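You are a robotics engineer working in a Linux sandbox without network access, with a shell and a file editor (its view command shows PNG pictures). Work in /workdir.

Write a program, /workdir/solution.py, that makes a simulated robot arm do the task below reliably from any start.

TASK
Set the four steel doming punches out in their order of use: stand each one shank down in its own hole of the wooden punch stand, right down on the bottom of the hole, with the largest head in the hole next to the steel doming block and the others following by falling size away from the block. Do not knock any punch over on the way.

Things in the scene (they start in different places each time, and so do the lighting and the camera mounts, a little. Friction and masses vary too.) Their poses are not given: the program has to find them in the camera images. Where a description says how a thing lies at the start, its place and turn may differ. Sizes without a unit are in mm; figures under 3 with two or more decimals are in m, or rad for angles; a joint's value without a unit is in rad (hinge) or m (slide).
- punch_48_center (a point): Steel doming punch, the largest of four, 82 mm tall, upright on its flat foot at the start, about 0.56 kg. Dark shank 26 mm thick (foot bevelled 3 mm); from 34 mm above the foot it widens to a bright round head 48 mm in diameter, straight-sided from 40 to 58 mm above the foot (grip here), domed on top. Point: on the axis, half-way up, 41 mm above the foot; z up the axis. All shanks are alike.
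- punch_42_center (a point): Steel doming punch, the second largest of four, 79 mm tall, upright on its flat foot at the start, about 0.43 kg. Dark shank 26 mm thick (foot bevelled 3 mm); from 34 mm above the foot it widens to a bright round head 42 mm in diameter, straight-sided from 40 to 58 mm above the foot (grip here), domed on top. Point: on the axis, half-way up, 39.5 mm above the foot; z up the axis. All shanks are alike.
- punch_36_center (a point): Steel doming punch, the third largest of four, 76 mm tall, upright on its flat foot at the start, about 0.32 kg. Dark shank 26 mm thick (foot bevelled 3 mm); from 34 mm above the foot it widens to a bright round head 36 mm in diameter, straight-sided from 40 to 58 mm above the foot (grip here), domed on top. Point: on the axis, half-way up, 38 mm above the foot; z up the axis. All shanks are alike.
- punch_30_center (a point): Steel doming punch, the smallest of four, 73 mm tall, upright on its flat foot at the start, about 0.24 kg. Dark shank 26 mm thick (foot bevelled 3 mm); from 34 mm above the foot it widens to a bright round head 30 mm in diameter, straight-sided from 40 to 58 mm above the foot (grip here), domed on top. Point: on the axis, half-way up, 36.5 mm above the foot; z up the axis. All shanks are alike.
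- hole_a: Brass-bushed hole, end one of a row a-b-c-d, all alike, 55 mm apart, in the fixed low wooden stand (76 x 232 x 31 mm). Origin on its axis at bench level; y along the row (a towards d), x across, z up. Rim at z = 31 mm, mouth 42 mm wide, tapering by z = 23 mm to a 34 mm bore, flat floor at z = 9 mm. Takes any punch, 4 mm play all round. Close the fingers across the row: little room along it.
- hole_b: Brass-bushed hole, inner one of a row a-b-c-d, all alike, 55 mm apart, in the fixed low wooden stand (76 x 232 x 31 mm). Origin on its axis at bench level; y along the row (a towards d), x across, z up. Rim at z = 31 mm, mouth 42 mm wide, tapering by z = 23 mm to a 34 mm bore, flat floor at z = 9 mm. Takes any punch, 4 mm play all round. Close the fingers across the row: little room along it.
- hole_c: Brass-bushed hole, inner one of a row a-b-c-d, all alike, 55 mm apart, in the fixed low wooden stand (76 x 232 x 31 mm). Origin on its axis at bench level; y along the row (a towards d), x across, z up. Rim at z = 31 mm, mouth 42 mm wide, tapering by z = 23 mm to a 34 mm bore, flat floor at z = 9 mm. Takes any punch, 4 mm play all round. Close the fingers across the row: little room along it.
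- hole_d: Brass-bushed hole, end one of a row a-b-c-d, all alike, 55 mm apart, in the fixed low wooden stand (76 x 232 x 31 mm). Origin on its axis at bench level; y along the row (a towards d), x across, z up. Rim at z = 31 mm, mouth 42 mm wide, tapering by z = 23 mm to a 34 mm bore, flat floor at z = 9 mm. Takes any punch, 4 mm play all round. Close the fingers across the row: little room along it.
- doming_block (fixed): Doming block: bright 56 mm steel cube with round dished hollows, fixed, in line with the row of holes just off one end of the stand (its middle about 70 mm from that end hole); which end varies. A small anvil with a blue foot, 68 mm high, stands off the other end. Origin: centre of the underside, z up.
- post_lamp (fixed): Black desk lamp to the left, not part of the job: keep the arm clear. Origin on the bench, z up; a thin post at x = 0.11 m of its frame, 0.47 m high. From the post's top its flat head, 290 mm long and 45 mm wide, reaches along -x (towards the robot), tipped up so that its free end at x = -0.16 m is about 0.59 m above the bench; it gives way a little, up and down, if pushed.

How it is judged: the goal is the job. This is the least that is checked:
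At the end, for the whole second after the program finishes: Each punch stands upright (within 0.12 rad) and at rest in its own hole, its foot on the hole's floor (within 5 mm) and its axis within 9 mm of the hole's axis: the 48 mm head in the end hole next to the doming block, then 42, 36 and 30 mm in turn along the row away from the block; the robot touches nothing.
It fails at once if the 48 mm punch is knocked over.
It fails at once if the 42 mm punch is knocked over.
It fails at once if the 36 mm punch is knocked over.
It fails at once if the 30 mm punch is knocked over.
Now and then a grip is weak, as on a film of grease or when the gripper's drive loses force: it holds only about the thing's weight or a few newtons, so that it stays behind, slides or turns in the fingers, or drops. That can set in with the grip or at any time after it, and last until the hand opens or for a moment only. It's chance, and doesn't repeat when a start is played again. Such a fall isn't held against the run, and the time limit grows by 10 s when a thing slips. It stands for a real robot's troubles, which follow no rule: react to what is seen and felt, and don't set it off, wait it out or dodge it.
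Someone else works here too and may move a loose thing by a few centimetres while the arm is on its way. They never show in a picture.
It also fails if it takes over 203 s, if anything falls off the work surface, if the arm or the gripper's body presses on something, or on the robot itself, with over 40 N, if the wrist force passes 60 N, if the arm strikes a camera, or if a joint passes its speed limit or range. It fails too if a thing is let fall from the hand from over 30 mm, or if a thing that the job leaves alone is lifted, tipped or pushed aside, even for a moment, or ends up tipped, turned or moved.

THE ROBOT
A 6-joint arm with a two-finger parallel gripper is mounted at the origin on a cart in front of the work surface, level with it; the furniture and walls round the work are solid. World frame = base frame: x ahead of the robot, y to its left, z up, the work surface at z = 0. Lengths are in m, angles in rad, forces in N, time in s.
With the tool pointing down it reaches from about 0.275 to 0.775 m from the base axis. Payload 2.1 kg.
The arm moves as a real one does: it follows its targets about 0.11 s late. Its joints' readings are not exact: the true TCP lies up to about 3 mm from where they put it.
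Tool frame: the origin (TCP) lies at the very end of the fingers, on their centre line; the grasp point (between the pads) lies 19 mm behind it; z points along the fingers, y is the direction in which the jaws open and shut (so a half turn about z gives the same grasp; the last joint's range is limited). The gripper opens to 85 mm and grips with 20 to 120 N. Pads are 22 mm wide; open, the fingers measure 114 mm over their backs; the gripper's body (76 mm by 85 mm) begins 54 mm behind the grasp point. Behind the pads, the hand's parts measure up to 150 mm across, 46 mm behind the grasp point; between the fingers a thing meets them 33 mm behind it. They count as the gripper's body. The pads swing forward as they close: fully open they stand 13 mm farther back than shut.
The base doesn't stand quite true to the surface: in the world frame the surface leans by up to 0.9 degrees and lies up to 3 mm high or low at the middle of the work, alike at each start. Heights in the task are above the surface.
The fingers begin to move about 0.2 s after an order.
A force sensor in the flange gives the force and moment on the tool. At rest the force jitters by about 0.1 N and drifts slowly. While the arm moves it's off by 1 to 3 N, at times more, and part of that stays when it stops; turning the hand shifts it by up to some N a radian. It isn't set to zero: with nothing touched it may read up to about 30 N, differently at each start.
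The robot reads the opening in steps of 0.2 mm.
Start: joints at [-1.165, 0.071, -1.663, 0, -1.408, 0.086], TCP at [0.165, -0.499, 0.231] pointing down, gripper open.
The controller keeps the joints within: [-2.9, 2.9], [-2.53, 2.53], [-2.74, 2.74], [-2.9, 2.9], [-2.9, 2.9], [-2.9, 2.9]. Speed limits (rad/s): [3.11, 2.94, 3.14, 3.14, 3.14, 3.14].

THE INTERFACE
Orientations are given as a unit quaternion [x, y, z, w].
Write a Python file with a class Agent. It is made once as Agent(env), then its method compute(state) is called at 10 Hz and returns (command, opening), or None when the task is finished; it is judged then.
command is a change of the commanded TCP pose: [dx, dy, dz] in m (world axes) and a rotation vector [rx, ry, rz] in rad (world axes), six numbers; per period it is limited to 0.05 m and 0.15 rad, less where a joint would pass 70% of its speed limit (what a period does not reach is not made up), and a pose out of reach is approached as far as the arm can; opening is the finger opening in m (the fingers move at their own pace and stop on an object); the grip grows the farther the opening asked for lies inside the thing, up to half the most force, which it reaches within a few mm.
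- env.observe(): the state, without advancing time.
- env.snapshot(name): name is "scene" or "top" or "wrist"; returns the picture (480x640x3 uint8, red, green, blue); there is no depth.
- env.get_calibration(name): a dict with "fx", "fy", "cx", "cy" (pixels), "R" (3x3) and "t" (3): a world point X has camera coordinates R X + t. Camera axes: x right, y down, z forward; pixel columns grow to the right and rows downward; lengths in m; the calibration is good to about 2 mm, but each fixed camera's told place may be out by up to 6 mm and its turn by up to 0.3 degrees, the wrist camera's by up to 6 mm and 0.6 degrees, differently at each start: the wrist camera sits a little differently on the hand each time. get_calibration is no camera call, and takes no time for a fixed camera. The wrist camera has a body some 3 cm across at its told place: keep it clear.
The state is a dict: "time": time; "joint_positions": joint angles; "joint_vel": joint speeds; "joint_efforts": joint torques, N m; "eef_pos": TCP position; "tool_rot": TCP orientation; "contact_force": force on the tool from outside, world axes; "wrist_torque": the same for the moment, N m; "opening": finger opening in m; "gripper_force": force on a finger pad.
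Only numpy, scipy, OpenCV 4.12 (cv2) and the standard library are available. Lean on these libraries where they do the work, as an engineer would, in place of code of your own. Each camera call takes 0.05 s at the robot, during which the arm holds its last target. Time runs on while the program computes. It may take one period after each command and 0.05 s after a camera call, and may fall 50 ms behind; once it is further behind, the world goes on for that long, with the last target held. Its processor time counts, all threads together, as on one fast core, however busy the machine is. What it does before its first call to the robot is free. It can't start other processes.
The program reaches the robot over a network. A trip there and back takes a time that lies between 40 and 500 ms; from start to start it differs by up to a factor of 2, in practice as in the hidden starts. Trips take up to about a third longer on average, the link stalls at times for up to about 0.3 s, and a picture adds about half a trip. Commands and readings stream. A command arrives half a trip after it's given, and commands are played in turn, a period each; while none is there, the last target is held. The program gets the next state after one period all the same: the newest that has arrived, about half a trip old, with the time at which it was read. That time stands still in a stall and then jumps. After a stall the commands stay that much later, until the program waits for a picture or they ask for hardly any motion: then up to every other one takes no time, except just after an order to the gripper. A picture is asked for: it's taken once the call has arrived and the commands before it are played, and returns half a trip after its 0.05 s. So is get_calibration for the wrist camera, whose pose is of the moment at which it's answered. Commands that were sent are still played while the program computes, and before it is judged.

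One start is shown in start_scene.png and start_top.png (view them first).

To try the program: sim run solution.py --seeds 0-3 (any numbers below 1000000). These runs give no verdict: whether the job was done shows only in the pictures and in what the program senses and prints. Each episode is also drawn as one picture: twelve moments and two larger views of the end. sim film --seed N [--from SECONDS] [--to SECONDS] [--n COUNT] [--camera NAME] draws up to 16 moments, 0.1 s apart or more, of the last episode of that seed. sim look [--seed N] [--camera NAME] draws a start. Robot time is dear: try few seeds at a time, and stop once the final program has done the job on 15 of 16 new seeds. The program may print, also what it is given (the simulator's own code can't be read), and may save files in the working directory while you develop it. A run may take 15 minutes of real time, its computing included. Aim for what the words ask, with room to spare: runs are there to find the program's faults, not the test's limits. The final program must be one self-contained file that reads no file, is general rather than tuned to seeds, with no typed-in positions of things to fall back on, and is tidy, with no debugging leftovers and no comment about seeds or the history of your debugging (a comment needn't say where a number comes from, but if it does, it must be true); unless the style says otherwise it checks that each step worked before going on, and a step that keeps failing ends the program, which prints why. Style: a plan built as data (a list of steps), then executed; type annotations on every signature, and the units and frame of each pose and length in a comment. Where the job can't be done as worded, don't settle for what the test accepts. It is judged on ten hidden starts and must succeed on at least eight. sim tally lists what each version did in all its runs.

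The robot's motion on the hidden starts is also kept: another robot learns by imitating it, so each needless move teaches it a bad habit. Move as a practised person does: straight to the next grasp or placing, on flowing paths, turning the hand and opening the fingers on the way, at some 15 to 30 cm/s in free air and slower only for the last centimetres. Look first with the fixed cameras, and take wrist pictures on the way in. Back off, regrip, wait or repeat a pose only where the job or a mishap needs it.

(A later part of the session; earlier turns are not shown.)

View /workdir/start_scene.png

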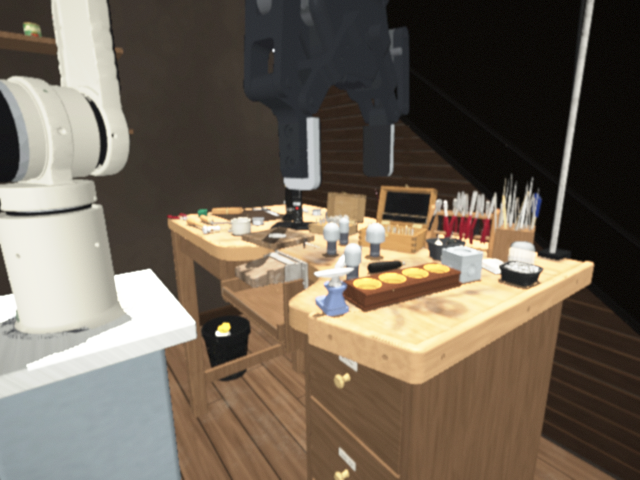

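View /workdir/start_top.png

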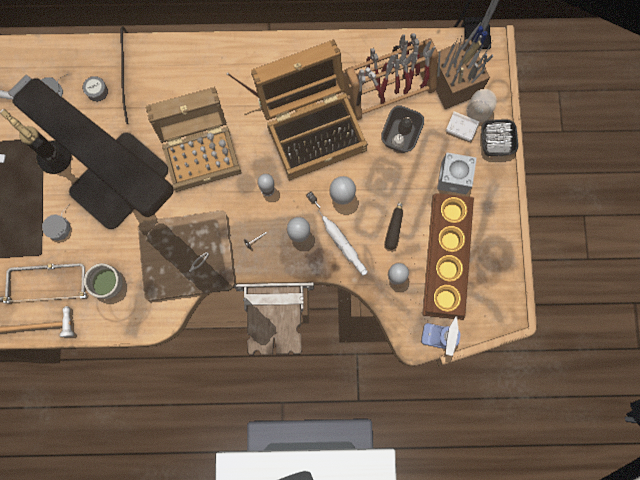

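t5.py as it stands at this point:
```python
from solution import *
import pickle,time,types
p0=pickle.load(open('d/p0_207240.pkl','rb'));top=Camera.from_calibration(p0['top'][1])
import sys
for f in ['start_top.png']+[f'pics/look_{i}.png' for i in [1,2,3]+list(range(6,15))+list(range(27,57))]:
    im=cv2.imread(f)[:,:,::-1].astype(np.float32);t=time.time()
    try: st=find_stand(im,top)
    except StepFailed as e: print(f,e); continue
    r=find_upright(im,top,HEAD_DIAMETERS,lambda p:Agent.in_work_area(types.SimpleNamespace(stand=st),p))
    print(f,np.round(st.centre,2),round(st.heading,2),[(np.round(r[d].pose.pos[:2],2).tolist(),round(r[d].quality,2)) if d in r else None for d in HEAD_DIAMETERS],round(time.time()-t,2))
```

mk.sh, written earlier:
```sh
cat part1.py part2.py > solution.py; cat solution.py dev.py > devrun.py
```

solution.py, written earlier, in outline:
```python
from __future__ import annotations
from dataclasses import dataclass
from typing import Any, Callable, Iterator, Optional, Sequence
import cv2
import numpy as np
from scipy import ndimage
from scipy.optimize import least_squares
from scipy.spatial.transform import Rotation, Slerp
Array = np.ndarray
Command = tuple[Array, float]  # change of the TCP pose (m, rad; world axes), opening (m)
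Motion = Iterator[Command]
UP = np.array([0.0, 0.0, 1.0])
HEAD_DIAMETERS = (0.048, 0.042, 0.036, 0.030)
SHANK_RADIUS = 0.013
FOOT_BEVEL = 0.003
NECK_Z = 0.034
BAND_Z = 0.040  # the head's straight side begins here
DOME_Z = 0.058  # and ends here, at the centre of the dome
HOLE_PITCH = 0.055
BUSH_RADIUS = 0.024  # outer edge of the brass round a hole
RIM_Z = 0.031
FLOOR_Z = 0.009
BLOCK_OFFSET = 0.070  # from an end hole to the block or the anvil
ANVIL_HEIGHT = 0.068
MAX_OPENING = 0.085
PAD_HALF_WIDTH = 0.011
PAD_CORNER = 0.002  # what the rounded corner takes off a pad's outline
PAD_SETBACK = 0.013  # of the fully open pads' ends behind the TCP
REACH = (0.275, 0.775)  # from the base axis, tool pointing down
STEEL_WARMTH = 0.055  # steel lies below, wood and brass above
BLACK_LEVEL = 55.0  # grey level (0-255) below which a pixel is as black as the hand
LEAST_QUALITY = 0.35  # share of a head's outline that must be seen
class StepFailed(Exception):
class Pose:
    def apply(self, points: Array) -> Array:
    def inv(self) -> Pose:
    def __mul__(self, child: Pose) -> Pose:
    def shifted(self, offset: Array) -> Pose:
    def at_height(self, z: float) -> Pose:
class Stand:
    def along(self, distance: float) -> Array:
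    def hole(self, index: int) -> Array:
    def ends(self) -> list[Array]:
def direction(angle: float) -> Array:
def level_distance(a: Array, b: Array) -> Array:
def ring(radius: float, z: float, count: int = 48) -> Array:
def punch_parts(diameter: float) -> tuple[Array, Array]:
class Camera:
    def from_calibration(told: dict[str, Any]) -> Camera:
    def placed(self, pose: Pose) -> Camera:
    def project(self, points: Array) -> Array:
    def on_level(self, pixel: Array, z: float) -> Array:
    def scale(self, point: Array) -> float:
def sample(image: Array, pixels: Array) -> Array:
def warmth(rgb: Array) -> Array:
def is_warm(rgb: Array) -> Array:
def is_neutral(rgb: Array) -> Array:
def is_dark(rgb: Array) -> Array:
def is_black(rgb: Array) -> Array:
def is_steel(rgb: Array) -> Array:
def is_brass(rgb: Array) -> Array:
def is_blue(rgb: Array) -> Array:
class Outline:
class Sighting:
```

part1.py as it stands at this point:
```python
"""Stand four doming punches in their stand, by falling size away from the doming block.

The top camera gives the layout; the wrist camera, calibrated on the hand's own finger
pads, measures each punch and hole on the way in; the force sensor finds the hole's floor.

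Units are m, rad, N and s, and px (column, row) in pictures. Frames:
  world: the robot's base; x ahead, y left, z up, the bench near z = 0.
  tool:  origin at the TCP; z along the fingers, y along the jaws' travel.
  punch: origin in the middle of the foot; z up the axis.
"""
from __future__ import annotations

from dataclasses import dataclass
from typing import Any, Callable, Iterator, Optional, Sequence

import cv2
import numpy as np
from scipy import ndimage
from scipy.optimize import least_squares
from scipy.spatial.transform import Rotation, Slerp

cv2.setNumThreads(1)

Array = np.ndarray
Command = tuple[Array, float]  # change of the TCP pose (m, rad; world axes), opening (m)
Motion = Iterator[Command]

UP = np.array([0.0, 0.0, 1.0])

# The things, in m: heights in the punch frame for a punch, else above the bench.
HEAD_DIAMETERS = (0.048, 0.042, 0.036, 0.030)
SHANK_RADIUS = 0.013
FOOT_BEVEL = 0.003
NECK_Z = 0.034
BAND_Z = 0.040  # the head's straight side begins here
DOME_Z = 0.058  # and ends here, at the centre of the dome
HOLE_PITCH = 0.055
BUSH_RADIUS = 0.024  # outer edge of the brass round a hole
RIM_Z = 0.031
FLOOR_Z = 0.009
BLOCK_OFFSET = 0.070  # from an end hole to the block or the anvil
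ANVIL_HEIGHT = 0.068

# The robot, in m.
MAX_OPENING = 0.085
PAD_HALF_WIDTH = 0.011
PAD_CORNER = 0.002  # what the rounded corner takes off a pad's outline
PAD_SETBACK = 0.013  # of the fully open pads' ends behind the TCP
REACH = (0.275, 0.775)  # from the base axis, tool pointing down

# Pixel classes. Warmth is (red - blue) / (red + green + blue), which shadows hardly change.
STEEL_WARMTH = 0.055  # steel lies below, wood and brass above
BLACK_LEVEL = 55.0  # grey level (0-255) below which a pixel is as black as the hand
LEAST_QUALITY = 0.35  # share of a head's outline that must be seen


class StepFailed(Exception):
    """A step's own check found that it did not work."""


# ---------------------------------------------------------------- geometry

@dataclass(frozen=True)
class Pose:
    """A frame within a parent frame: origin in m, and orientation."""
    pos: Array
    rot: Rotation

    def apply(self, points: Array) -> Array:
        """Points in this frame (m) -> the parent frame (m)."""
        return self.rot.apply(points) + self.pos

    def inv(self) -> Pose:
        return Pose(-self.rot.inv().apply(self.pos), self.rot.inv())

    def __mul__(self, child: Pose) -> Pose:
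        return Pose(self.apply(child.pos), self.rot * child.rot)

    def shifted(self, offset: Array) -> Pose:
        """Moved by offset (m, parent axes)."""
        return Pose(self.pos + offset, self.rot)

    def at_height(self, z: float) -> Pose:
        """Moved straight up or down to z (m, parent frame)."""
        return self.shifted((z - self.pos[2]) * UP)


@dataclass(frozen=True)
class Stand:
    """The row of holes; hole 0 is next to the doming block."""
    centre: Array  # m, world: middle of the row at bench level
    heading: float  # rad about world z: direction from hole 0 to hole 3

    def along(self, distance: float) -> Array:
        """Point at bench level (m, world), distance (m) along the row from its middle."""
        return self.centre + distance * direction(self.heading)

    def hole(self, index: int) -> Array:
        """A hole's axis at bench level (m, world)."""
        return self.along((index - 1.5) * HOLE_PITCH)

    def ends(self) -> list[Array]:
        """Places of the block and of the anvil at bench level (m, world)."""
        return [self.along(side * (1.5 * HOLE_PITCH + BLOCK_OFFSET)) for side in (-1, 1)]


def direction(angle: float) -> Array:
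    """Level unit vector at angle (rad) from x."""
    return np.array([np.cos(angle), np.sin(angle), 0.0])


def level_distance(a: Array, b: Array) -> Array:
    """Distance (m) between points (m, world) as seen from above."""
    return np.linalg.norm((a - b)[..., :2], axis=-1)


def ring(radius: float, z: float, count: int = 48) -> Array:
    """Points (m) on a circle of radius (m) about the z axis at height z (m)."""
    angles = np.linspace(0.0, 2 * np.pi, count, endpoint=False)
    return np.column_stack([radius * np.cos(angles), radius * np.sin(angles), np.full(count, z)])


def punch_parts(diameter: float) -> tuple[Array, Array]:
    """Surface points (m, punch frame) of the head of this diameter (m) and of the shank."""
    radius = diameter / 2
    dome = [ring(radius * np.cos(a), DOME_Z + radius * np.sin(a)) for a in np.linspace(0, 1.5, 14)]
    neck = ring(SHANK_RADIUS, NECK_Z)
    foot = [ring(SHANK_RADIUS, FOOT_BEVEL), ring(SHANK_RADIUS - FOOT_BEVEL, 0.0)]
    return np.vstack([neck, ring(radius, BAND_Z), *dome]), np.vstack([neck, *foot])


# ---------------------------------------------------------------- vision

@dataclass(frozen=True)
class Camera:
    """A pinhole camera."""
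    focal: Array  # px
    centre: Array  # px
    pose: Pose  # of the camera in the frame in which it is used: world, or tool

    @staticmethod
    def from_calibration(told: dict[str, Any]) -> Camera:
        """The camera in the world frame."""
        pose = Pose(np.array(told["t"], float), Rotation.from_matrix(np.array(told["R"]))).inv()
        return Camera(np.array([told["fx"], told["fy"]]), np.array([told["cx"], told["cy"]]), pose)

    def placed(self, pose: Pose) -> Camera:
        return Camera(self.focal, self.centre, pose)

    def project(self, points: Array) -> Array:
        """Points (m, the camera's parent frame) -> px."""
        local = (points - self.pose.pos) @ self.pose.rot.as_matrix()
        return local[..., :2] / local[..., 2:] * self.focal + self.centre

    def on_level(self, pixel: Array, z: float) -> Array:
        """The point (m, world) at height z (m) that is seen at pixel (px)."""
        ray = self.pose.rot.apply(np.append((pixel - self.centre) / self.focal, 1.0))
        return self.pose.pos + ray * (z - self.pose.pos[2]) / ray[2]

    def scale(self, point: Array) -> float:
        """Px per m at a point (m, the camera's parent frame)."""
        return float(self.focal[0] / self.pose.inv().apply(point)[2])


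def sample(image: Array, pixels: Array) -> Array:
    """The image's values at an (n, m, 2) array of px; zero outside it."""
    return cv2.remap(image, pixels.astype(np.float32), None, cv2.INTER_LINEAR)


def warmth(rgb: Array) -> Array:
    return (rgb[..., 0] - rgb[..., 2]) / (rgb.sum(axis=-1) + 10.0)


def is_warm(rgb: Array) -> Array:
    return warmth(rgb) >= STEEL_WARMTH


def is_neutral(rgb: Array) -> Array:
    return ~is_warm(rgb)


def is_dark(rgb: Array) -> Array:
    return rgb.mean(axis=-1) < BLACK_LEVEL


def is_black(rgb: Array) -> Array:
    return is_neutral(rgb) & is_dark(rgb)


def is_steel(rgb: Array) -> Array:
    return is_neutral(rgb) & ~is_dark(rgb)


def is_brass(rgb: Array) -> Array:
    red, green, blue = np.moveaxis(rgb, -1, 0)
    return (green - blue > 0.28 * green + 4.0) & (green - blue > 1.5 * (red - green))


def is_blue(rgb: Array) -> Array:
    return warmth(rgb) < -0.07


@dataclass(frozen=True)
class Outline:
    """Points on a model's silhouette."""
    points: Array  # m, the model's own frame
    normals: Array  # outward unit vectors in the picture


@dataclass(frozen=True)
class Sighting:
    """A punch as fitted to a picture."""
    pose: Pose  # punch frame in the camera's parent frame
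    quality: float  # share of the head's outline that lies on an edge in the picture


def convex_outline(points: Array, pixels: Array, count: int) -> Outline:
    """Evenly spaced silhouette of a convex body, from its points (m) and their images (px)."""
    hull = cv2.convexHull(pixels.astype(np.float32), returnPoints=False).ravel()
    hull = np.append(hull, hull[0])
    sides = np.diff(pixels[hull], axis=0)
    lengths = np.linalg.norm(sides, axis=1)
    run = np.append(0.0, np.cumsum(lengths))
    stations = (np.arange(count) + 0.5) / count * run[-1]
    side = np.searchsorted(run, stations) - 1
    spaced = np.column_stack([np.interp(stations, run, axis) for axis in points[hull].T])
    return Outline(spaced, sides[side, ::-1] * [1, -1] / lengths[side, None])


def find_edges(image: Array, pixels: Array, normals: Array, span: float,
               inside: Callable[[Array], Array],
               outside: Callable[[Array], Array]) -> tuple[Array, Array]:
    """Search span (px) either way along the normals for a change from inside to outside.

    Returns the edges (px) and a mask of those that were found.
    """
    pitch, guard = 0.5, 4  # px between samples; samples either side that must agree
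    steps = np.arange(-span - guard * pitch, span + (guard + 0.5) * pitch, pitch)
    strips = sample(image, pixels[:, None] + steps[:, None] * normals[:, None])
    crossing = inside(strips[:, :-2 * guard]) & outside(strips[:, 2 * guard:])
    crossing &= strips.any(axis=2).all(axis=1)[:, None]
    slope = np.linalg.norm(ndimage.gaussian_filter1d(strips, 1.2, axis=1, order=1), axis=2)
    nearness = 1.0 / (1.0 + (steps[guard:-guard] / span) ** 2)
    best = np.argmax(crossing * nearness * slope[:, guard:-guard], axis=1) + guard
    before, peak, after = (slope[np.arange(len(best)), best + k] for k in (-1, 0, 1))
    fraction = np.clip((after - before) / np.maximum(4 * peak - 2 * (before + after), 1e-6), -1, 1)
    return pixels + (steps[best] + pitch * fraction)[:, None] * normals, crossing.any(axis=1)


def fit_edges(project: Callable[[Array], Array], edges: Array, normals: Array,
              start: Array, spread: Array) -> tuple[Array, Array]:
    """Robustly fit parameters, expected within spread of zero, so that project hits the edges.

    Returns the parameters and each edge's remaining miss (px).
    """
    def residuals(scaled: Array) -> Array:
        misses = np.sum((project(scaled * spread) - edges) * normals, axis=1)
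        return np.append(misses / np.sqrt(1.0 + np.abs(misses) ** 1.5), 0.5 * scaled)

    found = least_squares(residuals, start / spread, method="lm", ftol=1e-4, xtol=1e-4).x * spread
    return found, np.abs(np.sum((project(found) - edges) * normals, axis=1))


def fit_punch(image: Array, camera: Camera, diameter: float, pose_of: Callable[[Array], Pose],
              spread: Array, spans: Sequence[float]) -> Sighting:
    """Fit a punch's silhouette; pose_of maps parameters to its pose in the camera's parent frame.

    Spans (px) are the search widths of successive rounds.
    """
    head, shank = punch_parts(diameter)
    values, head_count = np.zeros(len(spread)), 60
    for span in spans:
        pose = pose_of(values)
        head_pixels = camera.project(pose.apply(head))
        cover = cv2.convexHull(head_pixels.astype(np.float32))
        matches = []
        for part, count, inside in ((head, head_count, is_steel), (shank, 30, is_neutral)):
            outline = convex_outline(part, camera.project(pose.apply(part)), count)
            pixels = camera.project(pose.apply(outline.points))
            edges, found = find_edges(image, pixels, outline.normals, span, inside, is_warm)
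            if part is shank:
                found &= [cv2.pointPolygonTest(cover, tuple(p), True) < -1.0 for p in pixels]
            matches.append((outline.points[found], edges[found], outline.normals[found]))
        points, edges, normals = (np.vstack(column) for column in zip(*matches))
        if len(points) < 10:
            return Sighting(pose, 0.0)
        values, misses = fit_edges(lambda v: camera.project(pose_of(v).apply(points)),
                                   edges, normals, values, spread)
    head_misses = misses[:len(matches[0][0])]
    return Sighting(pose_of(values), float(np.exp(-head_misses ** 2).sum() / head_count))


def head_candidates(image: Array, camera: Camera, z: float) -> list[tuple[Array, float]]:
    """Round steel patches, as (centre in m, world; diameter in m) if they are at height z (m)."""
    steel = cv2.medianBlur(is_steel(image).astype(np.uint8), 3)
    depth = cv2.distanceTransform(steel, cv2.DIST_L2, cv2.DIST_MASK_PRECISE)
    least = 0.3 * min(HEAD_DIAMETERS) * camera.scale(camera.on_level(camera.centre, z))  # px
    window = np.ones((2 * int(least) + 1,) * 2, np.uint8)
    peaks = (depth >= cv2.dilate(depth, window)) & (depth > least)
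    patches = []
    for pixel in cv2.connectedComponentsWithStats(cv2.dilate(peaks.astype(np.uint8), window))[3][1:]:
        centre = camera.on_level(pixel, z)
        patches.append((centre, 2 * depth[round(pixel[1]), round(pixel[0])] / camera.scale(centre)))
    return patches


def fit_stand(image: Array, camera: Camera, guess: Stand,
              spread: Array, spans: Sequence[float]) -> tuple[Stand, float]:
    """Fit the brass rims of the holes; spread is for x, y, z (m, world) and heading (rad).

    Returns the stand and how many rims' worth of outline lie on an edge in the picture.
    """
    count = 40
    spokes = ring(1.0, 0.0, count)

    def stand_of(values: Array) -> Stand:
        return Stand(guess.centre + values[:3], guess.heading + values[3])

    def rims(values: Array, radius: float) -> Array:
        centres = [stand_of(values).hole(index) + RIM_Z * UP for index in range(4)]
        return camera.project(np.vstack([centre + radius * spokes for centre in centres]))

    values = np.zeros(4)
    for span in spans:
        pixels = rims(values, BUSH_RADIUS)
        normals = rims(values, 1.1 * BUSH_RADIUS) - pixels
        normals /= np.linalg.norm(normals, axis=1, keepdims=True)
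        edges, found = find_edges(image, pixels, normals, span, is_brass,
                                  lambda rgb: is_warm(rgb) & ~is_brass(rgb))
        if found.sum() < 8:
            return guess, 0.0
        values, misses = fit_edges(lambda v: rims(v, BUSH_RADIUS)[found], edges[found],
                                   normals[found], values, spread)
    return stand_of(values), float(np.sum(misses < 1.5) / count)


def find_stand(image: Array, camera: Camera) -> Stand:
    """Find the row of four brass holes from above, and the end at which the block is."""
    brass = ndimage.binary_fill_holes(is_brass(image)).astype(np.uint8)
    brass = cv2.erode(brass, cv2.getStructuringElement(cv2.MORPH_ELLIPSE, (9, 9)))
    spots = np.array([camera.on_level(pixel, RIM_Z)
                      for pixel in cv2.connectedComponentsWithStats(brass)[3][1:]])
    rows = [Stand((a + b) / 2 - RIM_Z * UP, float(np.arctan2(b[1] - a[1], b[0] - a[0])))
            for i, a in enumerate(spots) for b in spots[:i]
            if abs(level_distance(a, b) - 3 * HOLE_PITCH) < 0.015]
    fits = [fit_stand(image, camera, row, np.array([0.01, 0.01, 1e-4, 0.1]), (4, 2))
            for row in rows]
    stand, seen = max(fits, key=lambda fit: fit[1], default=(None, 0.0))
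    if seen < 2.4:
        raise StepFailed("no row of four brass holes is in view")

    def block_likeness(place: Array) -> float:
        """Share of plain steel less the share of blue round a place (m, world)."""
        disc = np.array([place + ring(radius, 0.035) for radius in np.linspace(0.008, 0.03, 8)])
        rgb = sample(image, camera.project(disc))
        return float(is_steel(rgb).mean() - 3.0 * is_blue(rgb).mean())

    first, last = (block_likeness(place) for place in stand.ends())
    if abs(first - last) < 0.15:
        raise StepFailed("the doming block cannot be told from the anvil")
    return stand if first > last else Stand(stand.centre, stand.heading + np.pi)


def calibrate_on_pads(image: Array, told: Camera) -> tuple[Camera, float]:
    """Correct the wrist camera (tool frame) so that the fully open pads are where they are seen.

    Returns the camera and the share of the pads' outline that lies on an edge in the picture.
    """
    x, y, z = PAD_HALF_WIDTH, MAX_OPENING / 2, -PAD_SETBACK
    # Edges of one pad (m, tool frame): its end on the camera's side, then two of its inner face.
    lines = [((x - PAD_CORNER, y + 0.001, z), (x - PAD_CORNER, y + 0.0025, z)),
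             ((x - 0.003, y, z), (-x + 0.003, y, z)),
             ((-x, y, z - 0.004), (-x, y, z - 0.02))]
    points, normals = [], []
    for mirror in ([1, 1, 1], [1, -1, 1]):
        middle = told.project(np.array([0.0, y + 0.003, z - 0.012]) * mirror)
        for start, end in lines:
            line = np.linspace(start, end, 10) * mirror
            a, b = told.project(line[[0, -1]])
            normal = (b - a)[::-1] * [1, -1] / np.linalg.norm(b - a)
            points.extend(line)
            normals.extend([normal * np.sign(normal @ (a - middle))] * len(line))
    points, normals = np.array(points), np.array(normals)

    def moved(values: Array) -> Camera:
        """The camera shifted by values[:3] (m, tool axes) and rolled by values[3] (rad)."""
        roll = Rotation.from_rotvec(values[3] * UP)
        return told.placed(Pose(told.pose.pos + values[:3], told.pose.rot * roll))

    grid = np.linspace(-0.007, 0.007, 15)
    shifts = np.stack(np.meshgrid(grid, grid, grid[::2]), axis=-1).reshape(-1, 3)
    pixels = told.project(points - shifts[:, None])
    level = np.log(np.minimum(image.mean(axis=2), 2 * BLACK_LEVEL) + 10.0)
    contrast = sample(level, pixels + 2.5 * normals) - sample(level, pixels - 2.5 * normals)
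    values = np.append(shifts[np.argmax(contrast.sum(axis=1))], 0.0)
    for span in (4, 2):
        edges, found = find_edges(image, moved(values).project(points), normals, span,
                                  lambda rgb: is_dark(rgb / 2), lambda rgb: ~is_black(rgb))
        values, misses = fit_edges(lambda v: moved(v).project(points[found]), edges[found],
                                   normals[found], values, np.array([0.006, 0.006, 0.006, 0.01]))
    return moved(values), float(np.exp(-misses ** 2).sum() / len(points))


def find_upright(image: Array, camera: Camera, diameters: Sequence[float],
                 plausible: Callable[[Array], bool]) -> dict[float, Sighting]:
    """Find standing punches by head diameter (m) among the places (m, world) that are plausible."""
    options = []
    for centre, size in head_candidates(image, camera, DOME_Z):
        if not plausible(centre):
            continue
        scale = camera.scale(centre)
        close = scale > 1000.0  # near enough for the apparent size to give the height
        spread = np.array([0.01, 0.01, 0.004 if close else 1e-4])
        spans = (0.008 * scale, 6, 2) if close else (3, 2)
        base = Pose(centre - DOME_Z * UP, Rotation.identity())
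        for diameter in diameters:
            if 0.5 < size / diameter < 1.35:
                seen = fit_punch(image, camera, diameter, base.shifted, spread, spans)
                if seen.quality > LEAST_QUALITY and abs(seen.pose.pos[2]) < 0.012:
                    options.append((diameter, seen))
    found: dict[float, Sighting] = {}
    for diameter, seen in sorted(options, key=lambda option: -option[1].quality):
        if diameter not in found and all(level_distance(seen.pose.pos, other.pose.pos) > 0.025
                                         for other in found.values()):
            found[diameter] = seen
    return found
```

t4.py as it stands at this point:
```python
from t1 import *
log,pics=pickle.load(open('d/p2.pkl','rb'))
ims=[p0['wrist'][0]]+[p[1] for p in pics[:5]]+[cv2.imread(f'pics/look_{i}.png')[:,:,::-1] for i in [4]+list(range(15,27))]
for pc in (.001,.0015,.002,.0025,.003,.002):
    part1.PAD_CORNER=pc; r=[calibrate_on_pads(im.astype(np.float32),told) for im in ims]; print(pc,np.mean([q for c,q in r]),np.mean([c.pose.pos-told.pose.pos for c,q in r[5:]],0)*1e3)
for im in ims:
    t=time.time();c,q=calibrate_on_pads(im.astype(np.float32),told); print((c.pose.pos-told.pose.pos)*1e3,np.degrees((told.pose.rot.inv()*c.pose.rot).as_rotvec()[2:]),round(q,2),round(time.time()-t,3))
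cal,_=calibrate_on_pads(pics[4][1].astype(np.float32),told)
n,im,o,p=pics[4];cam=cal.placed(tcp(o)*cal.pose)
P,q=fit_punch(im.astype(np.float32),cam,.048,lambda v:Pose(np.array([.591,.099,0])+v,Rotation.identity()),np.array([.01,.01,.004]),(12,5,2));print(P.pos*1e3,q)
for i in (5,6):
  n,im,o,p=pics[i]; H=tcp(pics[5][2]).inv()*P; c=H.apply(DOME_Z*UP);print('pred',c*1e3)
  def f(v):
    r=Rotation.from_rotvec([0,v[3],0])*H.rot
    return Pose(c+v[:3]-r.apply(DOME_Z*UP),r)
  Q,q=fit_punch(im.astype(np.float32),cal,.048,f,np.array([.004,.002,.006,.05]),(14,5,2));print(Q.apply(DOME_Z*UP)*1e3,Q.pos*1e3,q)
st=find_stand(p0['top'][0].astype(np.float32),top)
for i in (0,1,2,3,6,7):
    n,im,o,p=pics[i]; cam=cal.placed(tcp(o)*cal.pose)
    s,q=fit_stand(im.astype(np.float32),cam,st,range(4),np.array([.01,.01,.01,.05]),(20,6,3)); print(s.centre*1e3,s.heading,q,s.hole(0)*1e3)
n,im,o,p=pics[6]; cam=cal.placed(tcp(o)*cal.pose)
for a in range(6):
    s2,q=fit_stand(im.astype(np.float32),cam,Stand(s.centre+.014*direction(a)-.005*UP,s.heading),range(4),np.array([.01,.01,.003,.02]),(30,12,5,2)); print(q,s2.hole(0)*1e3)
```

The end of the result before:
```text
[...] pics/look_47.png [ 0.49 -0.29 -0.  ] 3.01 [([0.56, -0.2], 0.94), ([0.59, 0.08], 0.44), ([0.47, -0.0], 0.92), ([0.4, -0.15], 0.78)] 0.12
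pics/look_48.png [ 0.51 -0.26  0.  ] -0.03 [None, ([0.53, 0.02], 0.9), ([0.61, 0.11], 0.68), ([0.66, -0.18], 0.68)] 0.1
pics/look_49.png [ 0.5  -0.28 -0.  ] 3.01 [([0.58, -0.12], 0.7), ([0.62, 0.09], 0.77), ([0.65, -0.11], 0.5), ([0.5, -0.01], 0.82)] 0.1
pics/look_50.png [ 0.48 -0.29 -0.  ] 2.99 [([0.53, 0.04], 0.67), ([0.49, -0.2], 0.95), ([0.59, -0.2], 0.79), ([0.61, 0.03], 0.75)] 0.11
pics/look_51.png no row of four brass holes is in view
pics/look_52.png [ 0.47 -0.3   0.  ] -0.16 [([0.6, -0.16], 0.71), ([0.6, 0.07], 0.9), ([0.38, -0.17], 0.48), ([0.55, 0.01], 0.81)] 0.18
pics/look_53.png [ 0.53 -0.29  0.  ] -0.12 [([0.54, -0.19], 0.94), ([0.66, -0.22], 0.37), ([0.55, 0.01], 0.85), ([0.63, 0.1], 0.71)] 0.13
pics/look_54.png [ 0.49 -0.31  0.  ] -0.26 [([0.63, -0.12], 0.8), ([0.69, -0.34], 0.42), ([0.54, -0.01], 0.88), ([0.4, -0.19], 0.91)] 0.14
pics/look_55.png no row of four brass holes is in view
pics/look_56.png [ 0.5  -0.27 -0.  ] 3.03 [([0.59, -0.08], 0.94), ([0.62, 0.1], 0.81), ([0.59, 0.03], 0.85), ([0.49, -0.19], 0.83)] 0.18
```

```bash
cd /workdir; cat > t6.py <<'E'
from solution import *
import pickle
p0=pickle.load(open('d/p0_207240.pkl','rb'));top=Camera.from_calibration(p0['top'][1])
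O=[]
for i in (1,34,51,55,3,9,10,12):
    b=cv2.imread(f'pics/look_{i}.png');im=b[:,:,::-1].astype(np.float32)
    m=b//3; m[is_brass(im)]=(0,255,255); m[is_steel(im)]=255
    for c,d in head_candidates(im,top,DOME_Z):
        cv2.circle(m,tuple(top.project(c).astype(int)),2,(0,0,255),-1)
        if i in(3,9) and .35<c[0]<.66 and -.22<c[1]<.2: print(i,c.round(3),round(d,4),[round(fit_punch(im,top,D,Pose(c-DOME_Z*UP,Rotation.identity()).shifted,np.array([.01,.01,1e-4]),(3,2)).quality,2) for D in HEAD_DIAMETERS])
    O.append(np.hstack([b[130:350,210:520],m[130:350,210:520]]))
cv2.imwrite('m1.png',cv2.resize(np.hstack([np.vstack(O[:4]),np.vstack(O[4:])]),None,fx=1.5,fy=1.5))
E
python t6.py
```

View /workdir/m1.png

```text
3 [ 0.599 -0.118  0.058] 0.0462 [0.77, 0.71, 0.45, 0.35]
3 [0.568 0.073 0.058] 0.0293 [0.27, 0.35, 0.57, 0.58]
3 [ 0.534 -0.065  0.058] 0.0211 [0.16, 0.23, 0.22, 0.28]
3 [0.517 0.028 0.058] 0.0411 [0.39, 0.75, 0.89, 0.36]
3 [ 0.47  -0.165  0.058] 0.034 [0.32, 0.47, 0.81, 0.89]
3 [0.435 0.058 0.058] 0.0182 [0.17, 0.26, 0.16, 0.18]
9 [ 0.588 -0.094  0.058] 0.0474 [0.65, 0.75, 0.36, 0.27]
9 [ 0.543 -0.035  0.058] 0.0211 [0.09, 0.21, 0.22, 0.26]
9 [0.546 0.076 0.058] 0.0357 [0.34, 0.53, 0.7, 0.89]
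9 [0.513 0.006 0.058] 0.0421 [0.61, 0.69, 0.83, 0.39]
9 [0.437 0.118 0.058] 0.0214 [0.31, 0.29, 0.27, 0.23]
9 [0.439 0.063 0.058] 0.0214 [0.28, 0.11, 0.17, 0.19]
9 [ 0.384 -0.211  0.058] 0.039 [0.2, 0.3, 0.3, 0.18]
```

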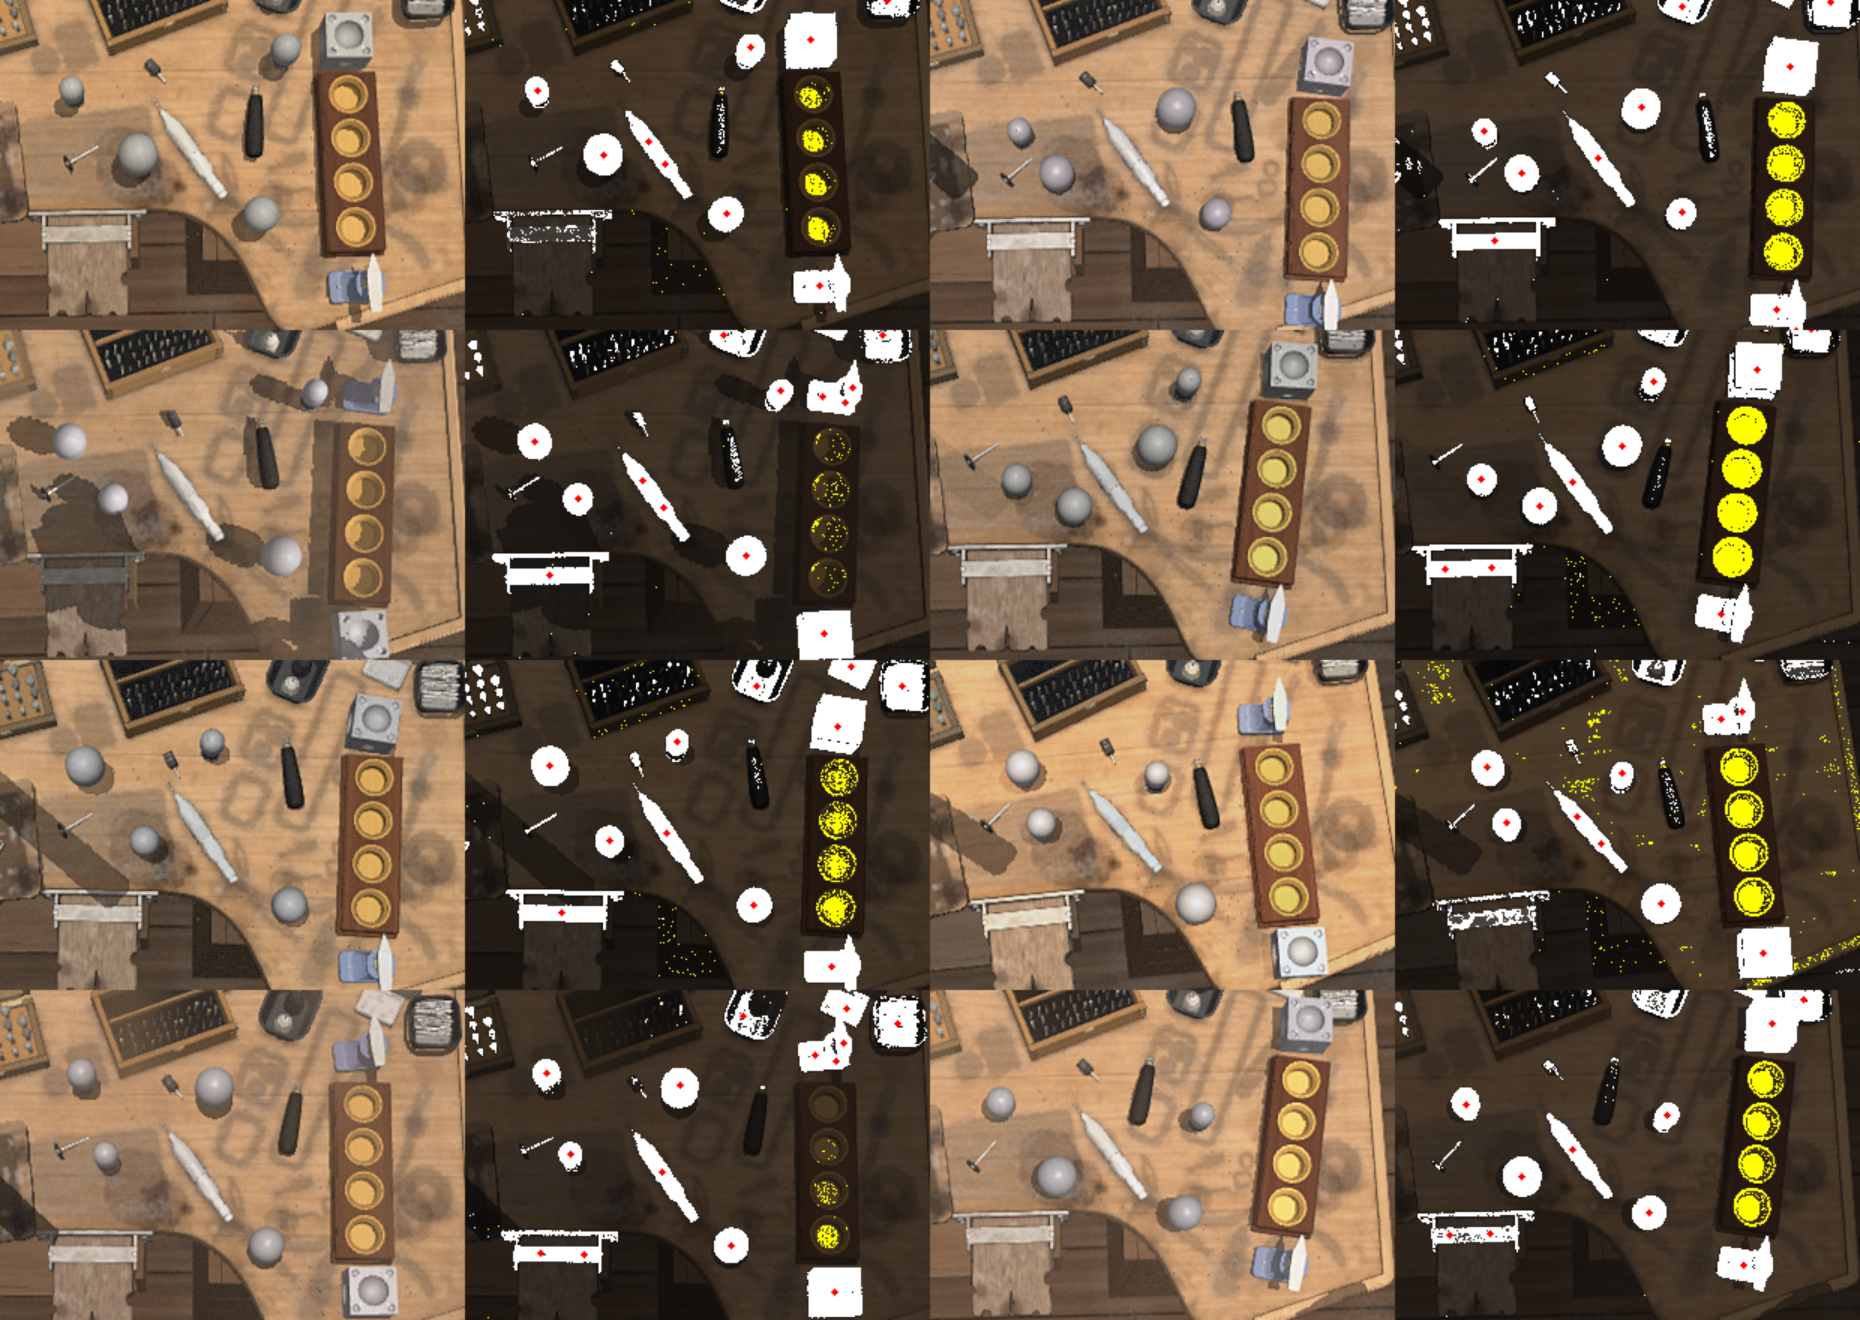

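```bash
cd /workdir; cat > ed.py <<'E'
class F:
    def __init__(s,n): s.n=n; s.s=open(n).read()
    def r(s,a,b):
        assert a in s.s,a; s.s=s.s.replace(a,b)
    def span(s,a,b,new):
        i=s.s.index(a); j=s.s.index(b,i+1) if b else len(s.s); s.s=s.s[:i]+new+s.s[j:]
    def w(s): open(s.n,'w').write(s.s)
E
python - <<'E'
from ed import F
f=F('part1.py')
f.span("def is_warm","@dataclass(frozen=True)\nclass Outline",'''def is_warm(rgb: Array) -> Array:
    return warmth(rgb) >= STEEL_WARMTH


def is_steel(rgb: Array) -> Array:
    return ~is_warm(rgb) & (rgb.mean(axis=-1) >= BLACK_LEVEL)


def is_blue(rgb: Array) -> Array:
    return warmth(rgb) < -0.07


def is_rim(inner: Array, outer: Array) -> Array:
    """Brass is brighter and yellower than the stand's red wood, in any light."""
    yellower = inner[..., 1] / (inner[..., 0] + 1.0) - outer[..., 1] / (outer[..., 0] + 1.0)
    return is_warm(inner) & is_warm(outer) & (inner[..., 1] > 1.3 * outer[..., 1]) & (yellower > 0.04)


@dataclass(frozen=True)
class EdgeKind:
    """How the boundary of a thing looks."""
    signal: Callable[[Array], Array]  # of a colour; rises across the edge, going outward
    parts: Callable[[Array, Array], Array]  # whether an inner and an outer colour fit


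HEAD_EDGE = EdgeKind(lambda rgb: rgb[..., 0] - rgb[..., 2], lambda a, b: is_steel(a) & is_warm(b))
SHANK_EDGE = EdgeKind(HEAD_EDGE.signal, lambda a, b: ~is_warm(a) & is_warm(b))
RIM_EDGE = EdgeKind(lambda rgb: -rgb[..., 1], is_rim)
PAD_EDGE = EdgeKind(lambda rgb: rgb[..., 0],
                    lambda a, b: (a[..., 0] < 2 * BLACK_LEVEL) & (b[..., 0] > 1.3 * a[..., 0]))


''')
f.r('''               inside: Callable[[Array], Array],
               outside: Callable[[Array], Array]) ->''','''               kind: EdgeKind) ->''')
f.r("for a change from inside to outside.","for an edge of the given kind.")
f.r("inside(strips[:, :-2 * guard]) & outside(strips[:, 2 * guard:])","kind.parts(strips[:, :-2 * guard], strips[:, 2 * guard:])")
f.r("np.linalg.norm(ndimage.gaussian_filter1d(strips, 1.2, axis=1, order=1), axis=2)","np.maximum(ndimage.gaussian_filter1d(kind.signal(strips), 1.5, axis=1, order=1), 1e-3)")
f.r("count, inside in ((head, head_count, is_steel), (shank, 30, is_neutral))","count, kind in ((head, head_count, HEAD_EDGE), (shank, 30, SHANK_EDGE))")
f.r("span, inside, is_warm)","span, kind)")
f.r('''span, is_brass,
                                  lambda rgb: is_warm(rgb) & ~is_brass(rgb))''','span, RIM_EDGE)')
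f.r('''span,
                                  lambda rgb: is_dark(rgb / 2), lambda rgb: ~is_black(rgb))''','span, PAD_EDGE)')
f.r("np.log(np.minimum(image.mean(axis=2), 2 * BLACK_LEVEL) + 10.0)","np.log(np.minimum(image[..., 0], 2 * BLACK_LEVEL) + 10.0)")
f.span("    brass = ndimage","    rows = ",'''    radius = BUSH_RADIUS * camera.scale(camera.on_level(camera.centre, RIM_Z))  # px
    yellow = image[..., 1] - image[..., 2]
    blobs = cv2.GaussianBlur(yellow, (0, 0), 0.5 * radius) - cv2.GaussianBlur(yellow, (0, 0), radius)
    peaks = np.argwhere(blobs >= cv2.dilate(blobs, np.ones((int(2 * radius),) * 2, np.uint8)))
    strongest = peaks[np.argsort(-blobs[tuple(peaks.T)])[:10]]
    spots = [camera.on_level(peak[::-1], RIM_Z) for peak in strongest]
''')
f.r("if seen < 2.4","if seen < 2.0")
f.r("import least_squares","import least_squares, linear_sum_assignment")
f.span("        for diameter in diameters:\n            if 0.5",None,'''        options.append([fit_punch(image, camera, diameter, base.shifted, spread, spans)
                        if 0.5 < size / diameter < 1.35 else Sighting(base, 0.0)
                        for diameter in diameters])
    scores = np.reshape([[seen.quality * (abs(seen.pose.pos[2]) < 0.012) for seen in row]
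                         for row in options], (-1, len(diameters)))
    return {diameters[j]: options[i][j] for i, j in zip(*linear_sum_assignment(-scores))
            if scores[i, j] > LEAST_QUALITY}
''')
f.w()
E
sh mk.sh; python t5.py; sed -i 's/range(4),//; s/(.001,.0015,.002,.0025,.003,.002)/(.002,)/' t4.py; python t4.py | tail -21
```

```text
start_top.png [ 0.51 -0.26  0.  ] 3.04 [([0.62, -0.06], 0.99), ([0.55, 0.02], 0.98), ([0.47, -0.16], 0.94), ([0.63, 0.08], 0.82)] 0.17
pics/look_1.png [ 0.54 -0.25  0.  ] -3.11 [([0.54, 0.01], 0.93), ([0.47, -0.13], 0.96), ([0.67, -0.17], 0.81), ([0.62, 0.1], 0.75)] 0.12
pics/look_2.png [ 0.52 -0.28 -0.  ] 2.99 [([0.6, 0.11], 0.89), ([0.5, 0.0], 0.96), ([0.62, -0.18], 0.81), ([0.58, -0.12], 0.76)] 0.15
pics/look_3.png [ 0.51 -0.3   0.  ] 3.08 [([0.6, -0.12], 0.9), ([0.52, 0.03], 0.76), ([0.47, -0.16], 0.8), ([0.57, 0.07], 0.7)] 0.13
pics/look_6.png [ 0.52 -0.27  0.  ] 2.99 [([0.52, 0.05], 0.97), ([0.57, 0.12], 0.97), ([0.62, -0.15], 0.8), ([0.43, -0.16], 0.79)] 0.17
pics/look_7.png [ 0.53 -0.26 -0.  ] 6.17 [([0.42, -0.15], 0.89), ([0.56, -0.1], 0.9), ([0.61, 0.06], 0.85), ([0.51, 0.04], 0.78)] 0.14
pics/look_8.png [ 0.53 -0.28 -0.  ] 6.15 [([0.62, 0.1], 0.92), ([0.55, 0.04], 0.96), ([0.66, -0.1], 0.83), ([0.49, -0.15], 0.81)] 0.14
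pics/look_9.png [ 0.54 -0.24  0.  ] 3.01 [([0.59, -0.09], 0.92), ([0.51, 0.01], 0.76), ([0.55, 0.08], 0.81), ([0.67, -0.13], 0.73)] 0.17
pics/look_10.png [ 0.53 -0.25 -0.  ] 0.08 [([0.43, -0.14], 0.95), ([0.6, 0.07], 0.94), ([0.53, 0.05], 0.87), ([0.59, -0.09], 0.75)] 0.13
pics/look_11.png [ 0.54 -0.3  -0.  ] 6.25 [([0.57, -0.16], 0.9), ([0.52, 0.01], 0.97), ([0.61, 0.02], 0.81), ([0.65, -0.16], 0.74)] 0.14
pics/look_12.png [ 0.55 -0.26 -0.  ] 3.0 [([0.5, 0.03], 0.93), ([0.46, -0.13], 0.92), ([0.59, 0.1], 0.82), ([0.58, -0.15], 0.74)] 0.15
pics/look_13.png [ 0.51 -0.26  0.  ] 3.14 [([0.52, 0.0], 0.96), ([0.57, 0.1], 0.96), ([0.59, -0.1], 0.8), ([0.41, -0.18], 0.76)] 0.12
pics/look_14.png [ 0.5  -0.25 -0.  ] 2.96 [([0.6, 0.07], 0.88), ([0.51, 0.03], 0.95), ([0.54, -0.14], 0.89), ([0.61, -0.14], 0.74)] 0.14
pics/look_27.png [ 0.56 -0.27  0.  ] 3.02 [([0.48, -0.18], 0.95), ([0.57, 0.03], 0.9), ([0.64, 0.09], 0.78), ([0.66, -0.19], 0.84)] 0.15
pics/look_28.png [ 0.52 -0.29  0.  ] -0.0 [([0.51, -0.2], 0.96), ([0.62, -0.05], 0.93), ([0.46, -0.14], 0.94), ([0.55, 0.08], 0.62)] 0.15
pics/look_29.png [ 0.53 -0.27  0.  ] 6.1 [([0.58, -0.11], 0.97), ([0.52, 0.0], 0.97), ([0.61, 0.06], 0.86), ([0.43, -0.17], 0.79)] 0.15
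pics/look_30.png [ 0.53 -0.29 -0.  ] 3.02 [([0.64, 0.1], 0.94), ([0.6, 0.03], 0.93), ([0.65, -0.18], 0.79), ([0.47, -0.17], 0.76)] 0.16
pics/look_31.png [ 0.55 -0.3   0.  ] 6.19 [([0.56, -0.15], 0.9), ([0.57, 0.08], 0.9), ([0.51, -0.01], 0.92), ([0.42, -0.19], 0.87)] 0.11
pics/look_32.png [ 0.54 -0.29 -0.  ] 6.13 [([0.56, -0.18], 0.94), ([0.59, 0.04], 0.86), ([0.61, -0.1], 0.7), ([0.63, -0.2], 0.71)] 0.17
pics/look_33.png [ 0.51 -0.25 -0.  ] 6.12 [([0.44, -0.13], 0.91), ([0.6, 0.05], 0.92), ([0.57, -0.11], 0.86), ([0.51, 0.02], 0.75)] 0.14
pics/look_34.png [ 0.51 -0.26 -0.  ] 6.22 [([0.45, -0.16], 0.95), ([0.59, 0.1], 0.97), ([0.52, 0.04], 0.97), ([0.66, -0.2], 0.74)] 0.17
pics/look_35.png [ 0.51 -0.26 -0.  ] 6.08 [([0.61, -0.13], 0.89), ([0.63, 0.09], 0.89), ([0.47, -0.16], 0.92), ([0.5, 0.03], 0.81)] 0.19
pics/look_36.png [ 0.49 -0.29 -0.  ] 6.22 [([0.63, -0.21], 0.9), ([0.51, -0.01], 0.96), ([0.53, -0.15], 0.91), ([0.62, 0.09], 0.75)] 0.15
pics/look_37.png [ 0.53 -0.25 -0.  ] 2.95 [([0.6, 0.11], 0.93), ([0.54, 0.03], 0.96), ([0.62, 0.04], 0.85), ([0.57, -0.12], 0.76)] 0.14
pics/look_38.png [ 0.52 -0.3   0.  ] 3.05 [([0.41, -0.2], 0.98), ([0.6, 0.04], 0.97), ([0.54, -0.01], 0.94), ([0.62, -0.13], 0.77)] 0.14
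pics/look_39.png [ 0.53 -0.28 -0.  ] 6.14 [([0.59, 0.04], 0.93), ([0.62, 0.11], 0.95), ([0.58, -0.1], 0.86), ([0.44, -0.11], 0.83)] 0.14
pics/look_40.png [ 0.53 -0.27 -0.  ] 3.08 [([0.59, 0.07], 0.92), ([0.51, 0.04], 0.95), ([0.41, -0.17], 0.95), ([0.57, -0.17], 0.74)] 0.13
pics/look_41.png [ 0.53 -0.27 -0.  ] 3.0 [([0.59, 0.1], 0.9), ([0.53, 0.01], 0.96), ([0.59, -0.1], 0.83), ([0.43, -0.12], 0.86)] 0.16
pics/look_42.png [ 0.54 -0.24  0.  ] 2.98 [([0.5, -0.15], 0.97), ([0.6, -0.09], 0.97), ([0.5, 0.03], 0.91), ([0.57, 0.1], 0.73)] 0.18
pics/look_43.png [ 0.48 -0.28 -0.  ] 3.0 [([0.58, 0.02], 0.95), ([0.45, -0.16], 0.93), ([0.47, 0.01], 0.92), ([0.58, -0.1], 0.74)] 0.15
pics/look_44.png [ 0.51 -0.28 -0.  ] 6.2 [([0.44, -0.16], 0.94), ([0.61, -0.11], 0.91), ([0.51, -0.19], 0.86), ([0.64, -0.02], 0.73)] 0.16
pics/look_45.png [ 0.54 -0.28 -0.  ] 3.05 [([0.61, 0.08], 0.93), ([0.5, -0.02], 0.9), ([0.41, -0.19], 0.94), ([0.6, -0.16], 0.72)] 0.16
pics/look_46.png [ 0.5  -0.26 -0.  ] 6.16 [([0.54, 0.06], 0.93), ([0.59, -0.11], 0.95), ([0.59, 0.11], 0.87), ([0.44, -0.16], 0.9)] 0.13
pics/look_47.png [ 0.49 -0.29 -0.  ] 3.01 [([0.56, -0.2], 0.93), ([0.47, -0.0], 0.96), ([0.59, 0.08], 0.81), ([0.4, -0.15], 0.88)] 0.14
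pics/look_48.png [ 0.51 -0.26  0.  ] 6.26 [([0.53, 0.02], 0.96), ([0.61, 0.11], 0.9), ([0.66, -0.18], 0.72), ([0.58, -0.12], 0.82)] 0.13
pics/look_49.png [ 0.5  -0.28  0.  ] 3.01 [([0.58, -0.12], 0.93), ([0.62, 0.09], 0.97), ([0.5, -0.01], 0.95), ([0.65, -0.11], 0.85)] 0.11
pics/look_50.png [ 0.48 -0.29 -0.  ] 2.99 [([0.53, 0.04], 0.94), ([0.49, -0.2], 0.97), ([0.59, -0.2], 0.82), ([0.61, 0.03], 0.78)] 0.12
pics/look_51.png [ 0.51 -0.27 -0.  ] 3.08 [([0.6, 0.08], 0.92), ([0.43, -0.17], 0.95), ([0.51, 0.01], 0.95), ([0.63, -0.08], 0.76)] 0.13
pics/look_52.png [ 0.47 -0.3   0.  ] 6.12 [([0.6, -0.16], 0.99), ([0.6, 0.07], 0.97), ([0.55, 0.01], 0.86), ([0.38, -0.17], 0.77)] 0.2
pics/look_53.png [ 0.53 -0.29  0.  ] 6.17 [([0.54, -0.19], 0.92), ([0.55, 0.01], 0.96), ([0.66, -0.21], 0.8), ([0.64, 0.1], 0.73)] 0.16
pics/look_54.png [ 0.49 -0.31  0.  ] 6.02 [([0.63, -0.12], 0.97), ([0.54, -0.01], 0.94), ([0.4, -0.19], 0.94), ([0.62, 0.08], 0.76)] 0.17
pics/look_55.png [ 0.52 -0.26 -0.  ] 6.27 [([0.61, -0.08], 0.94), ([0.42, -0.14], 0.88), ([0.63, 0.08], 0.85), ([0.53, 0.05], 0.76)] 0.13
pics/look_56.png [ 0.5  -0.27 -0.  ] 3.03 [([0.59, -0.08], 0.95), ([0.62, 0.1], 0.9), ([0.59, 0.03], 0.82), ([0.49, -0.19], 0.76)] 0.2
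[  69.27   -1.59 -142.02]
0.002 0.9345405636290899 [1.05 0.33 1.42]
[ 3.37 -1.15  2.69] [0.46] 0.93 0.012
[ 3.75 -1.22  1.97] [0.45] 0.89 0.012
[ 3.75 -1.22  2.01] [0.4] 0.96 0.012
[ 3.71 -1.22  2.07] [0.41] 0.93 0.012
[ 3.73 -1.19  2.05] [0.4] 0.96 0.011
[ 3.79 -1.2   1.85] [0.42] 0.94 0.012
[2.45 4.59 1.91] [0.25] 0.95 0.012
[ 4.5  -0.75  0.38] [-0.41] 0.93 0.012
[-0.22  0.19  3.44] [0.06] 0.92 0.012
[-1.04  0.45 -3.75] [0.27] 0.93 0.012
[-4.1  -1.13 -1.76] [-0.19] 0.95 0.012
[ 0.3  -1.13  5.29] [0.4] 0.93 0.013
[0.26 2.31 2.4 ] [0.4] 0.93 0.012
[1.57 2.33 2.27] [-0.25] 0.91 0.013
[ 0.19 -1.97  2.49] [0.01] 0.95 0.013
[ 3.59  4.28 -1.85] [0.25] 0.93 0.013
[ 4.97 -1.42 -0.94] [-0.23] 0.92 0.012
[-1.85  0.85  4.64] [0.03] 0.94 0.012
[ 0.26 -2.73  3.48] [-0.2] 0.96 0.013
Traceback (most recent call last):
  File "/workdir/t4.py", line 10, in <module>
    P,q=fit_punch(im.astype(np.float32),cam,.048,lambda v:Pose(np.array([.591,.099,0])+v,Rotation.identity()),np.array([.01,.01,.004]),(12,5,2));print(P.pos*1e3,q)
    ^^^
TypeError: cannot unpack non-iterable Sighting object
```

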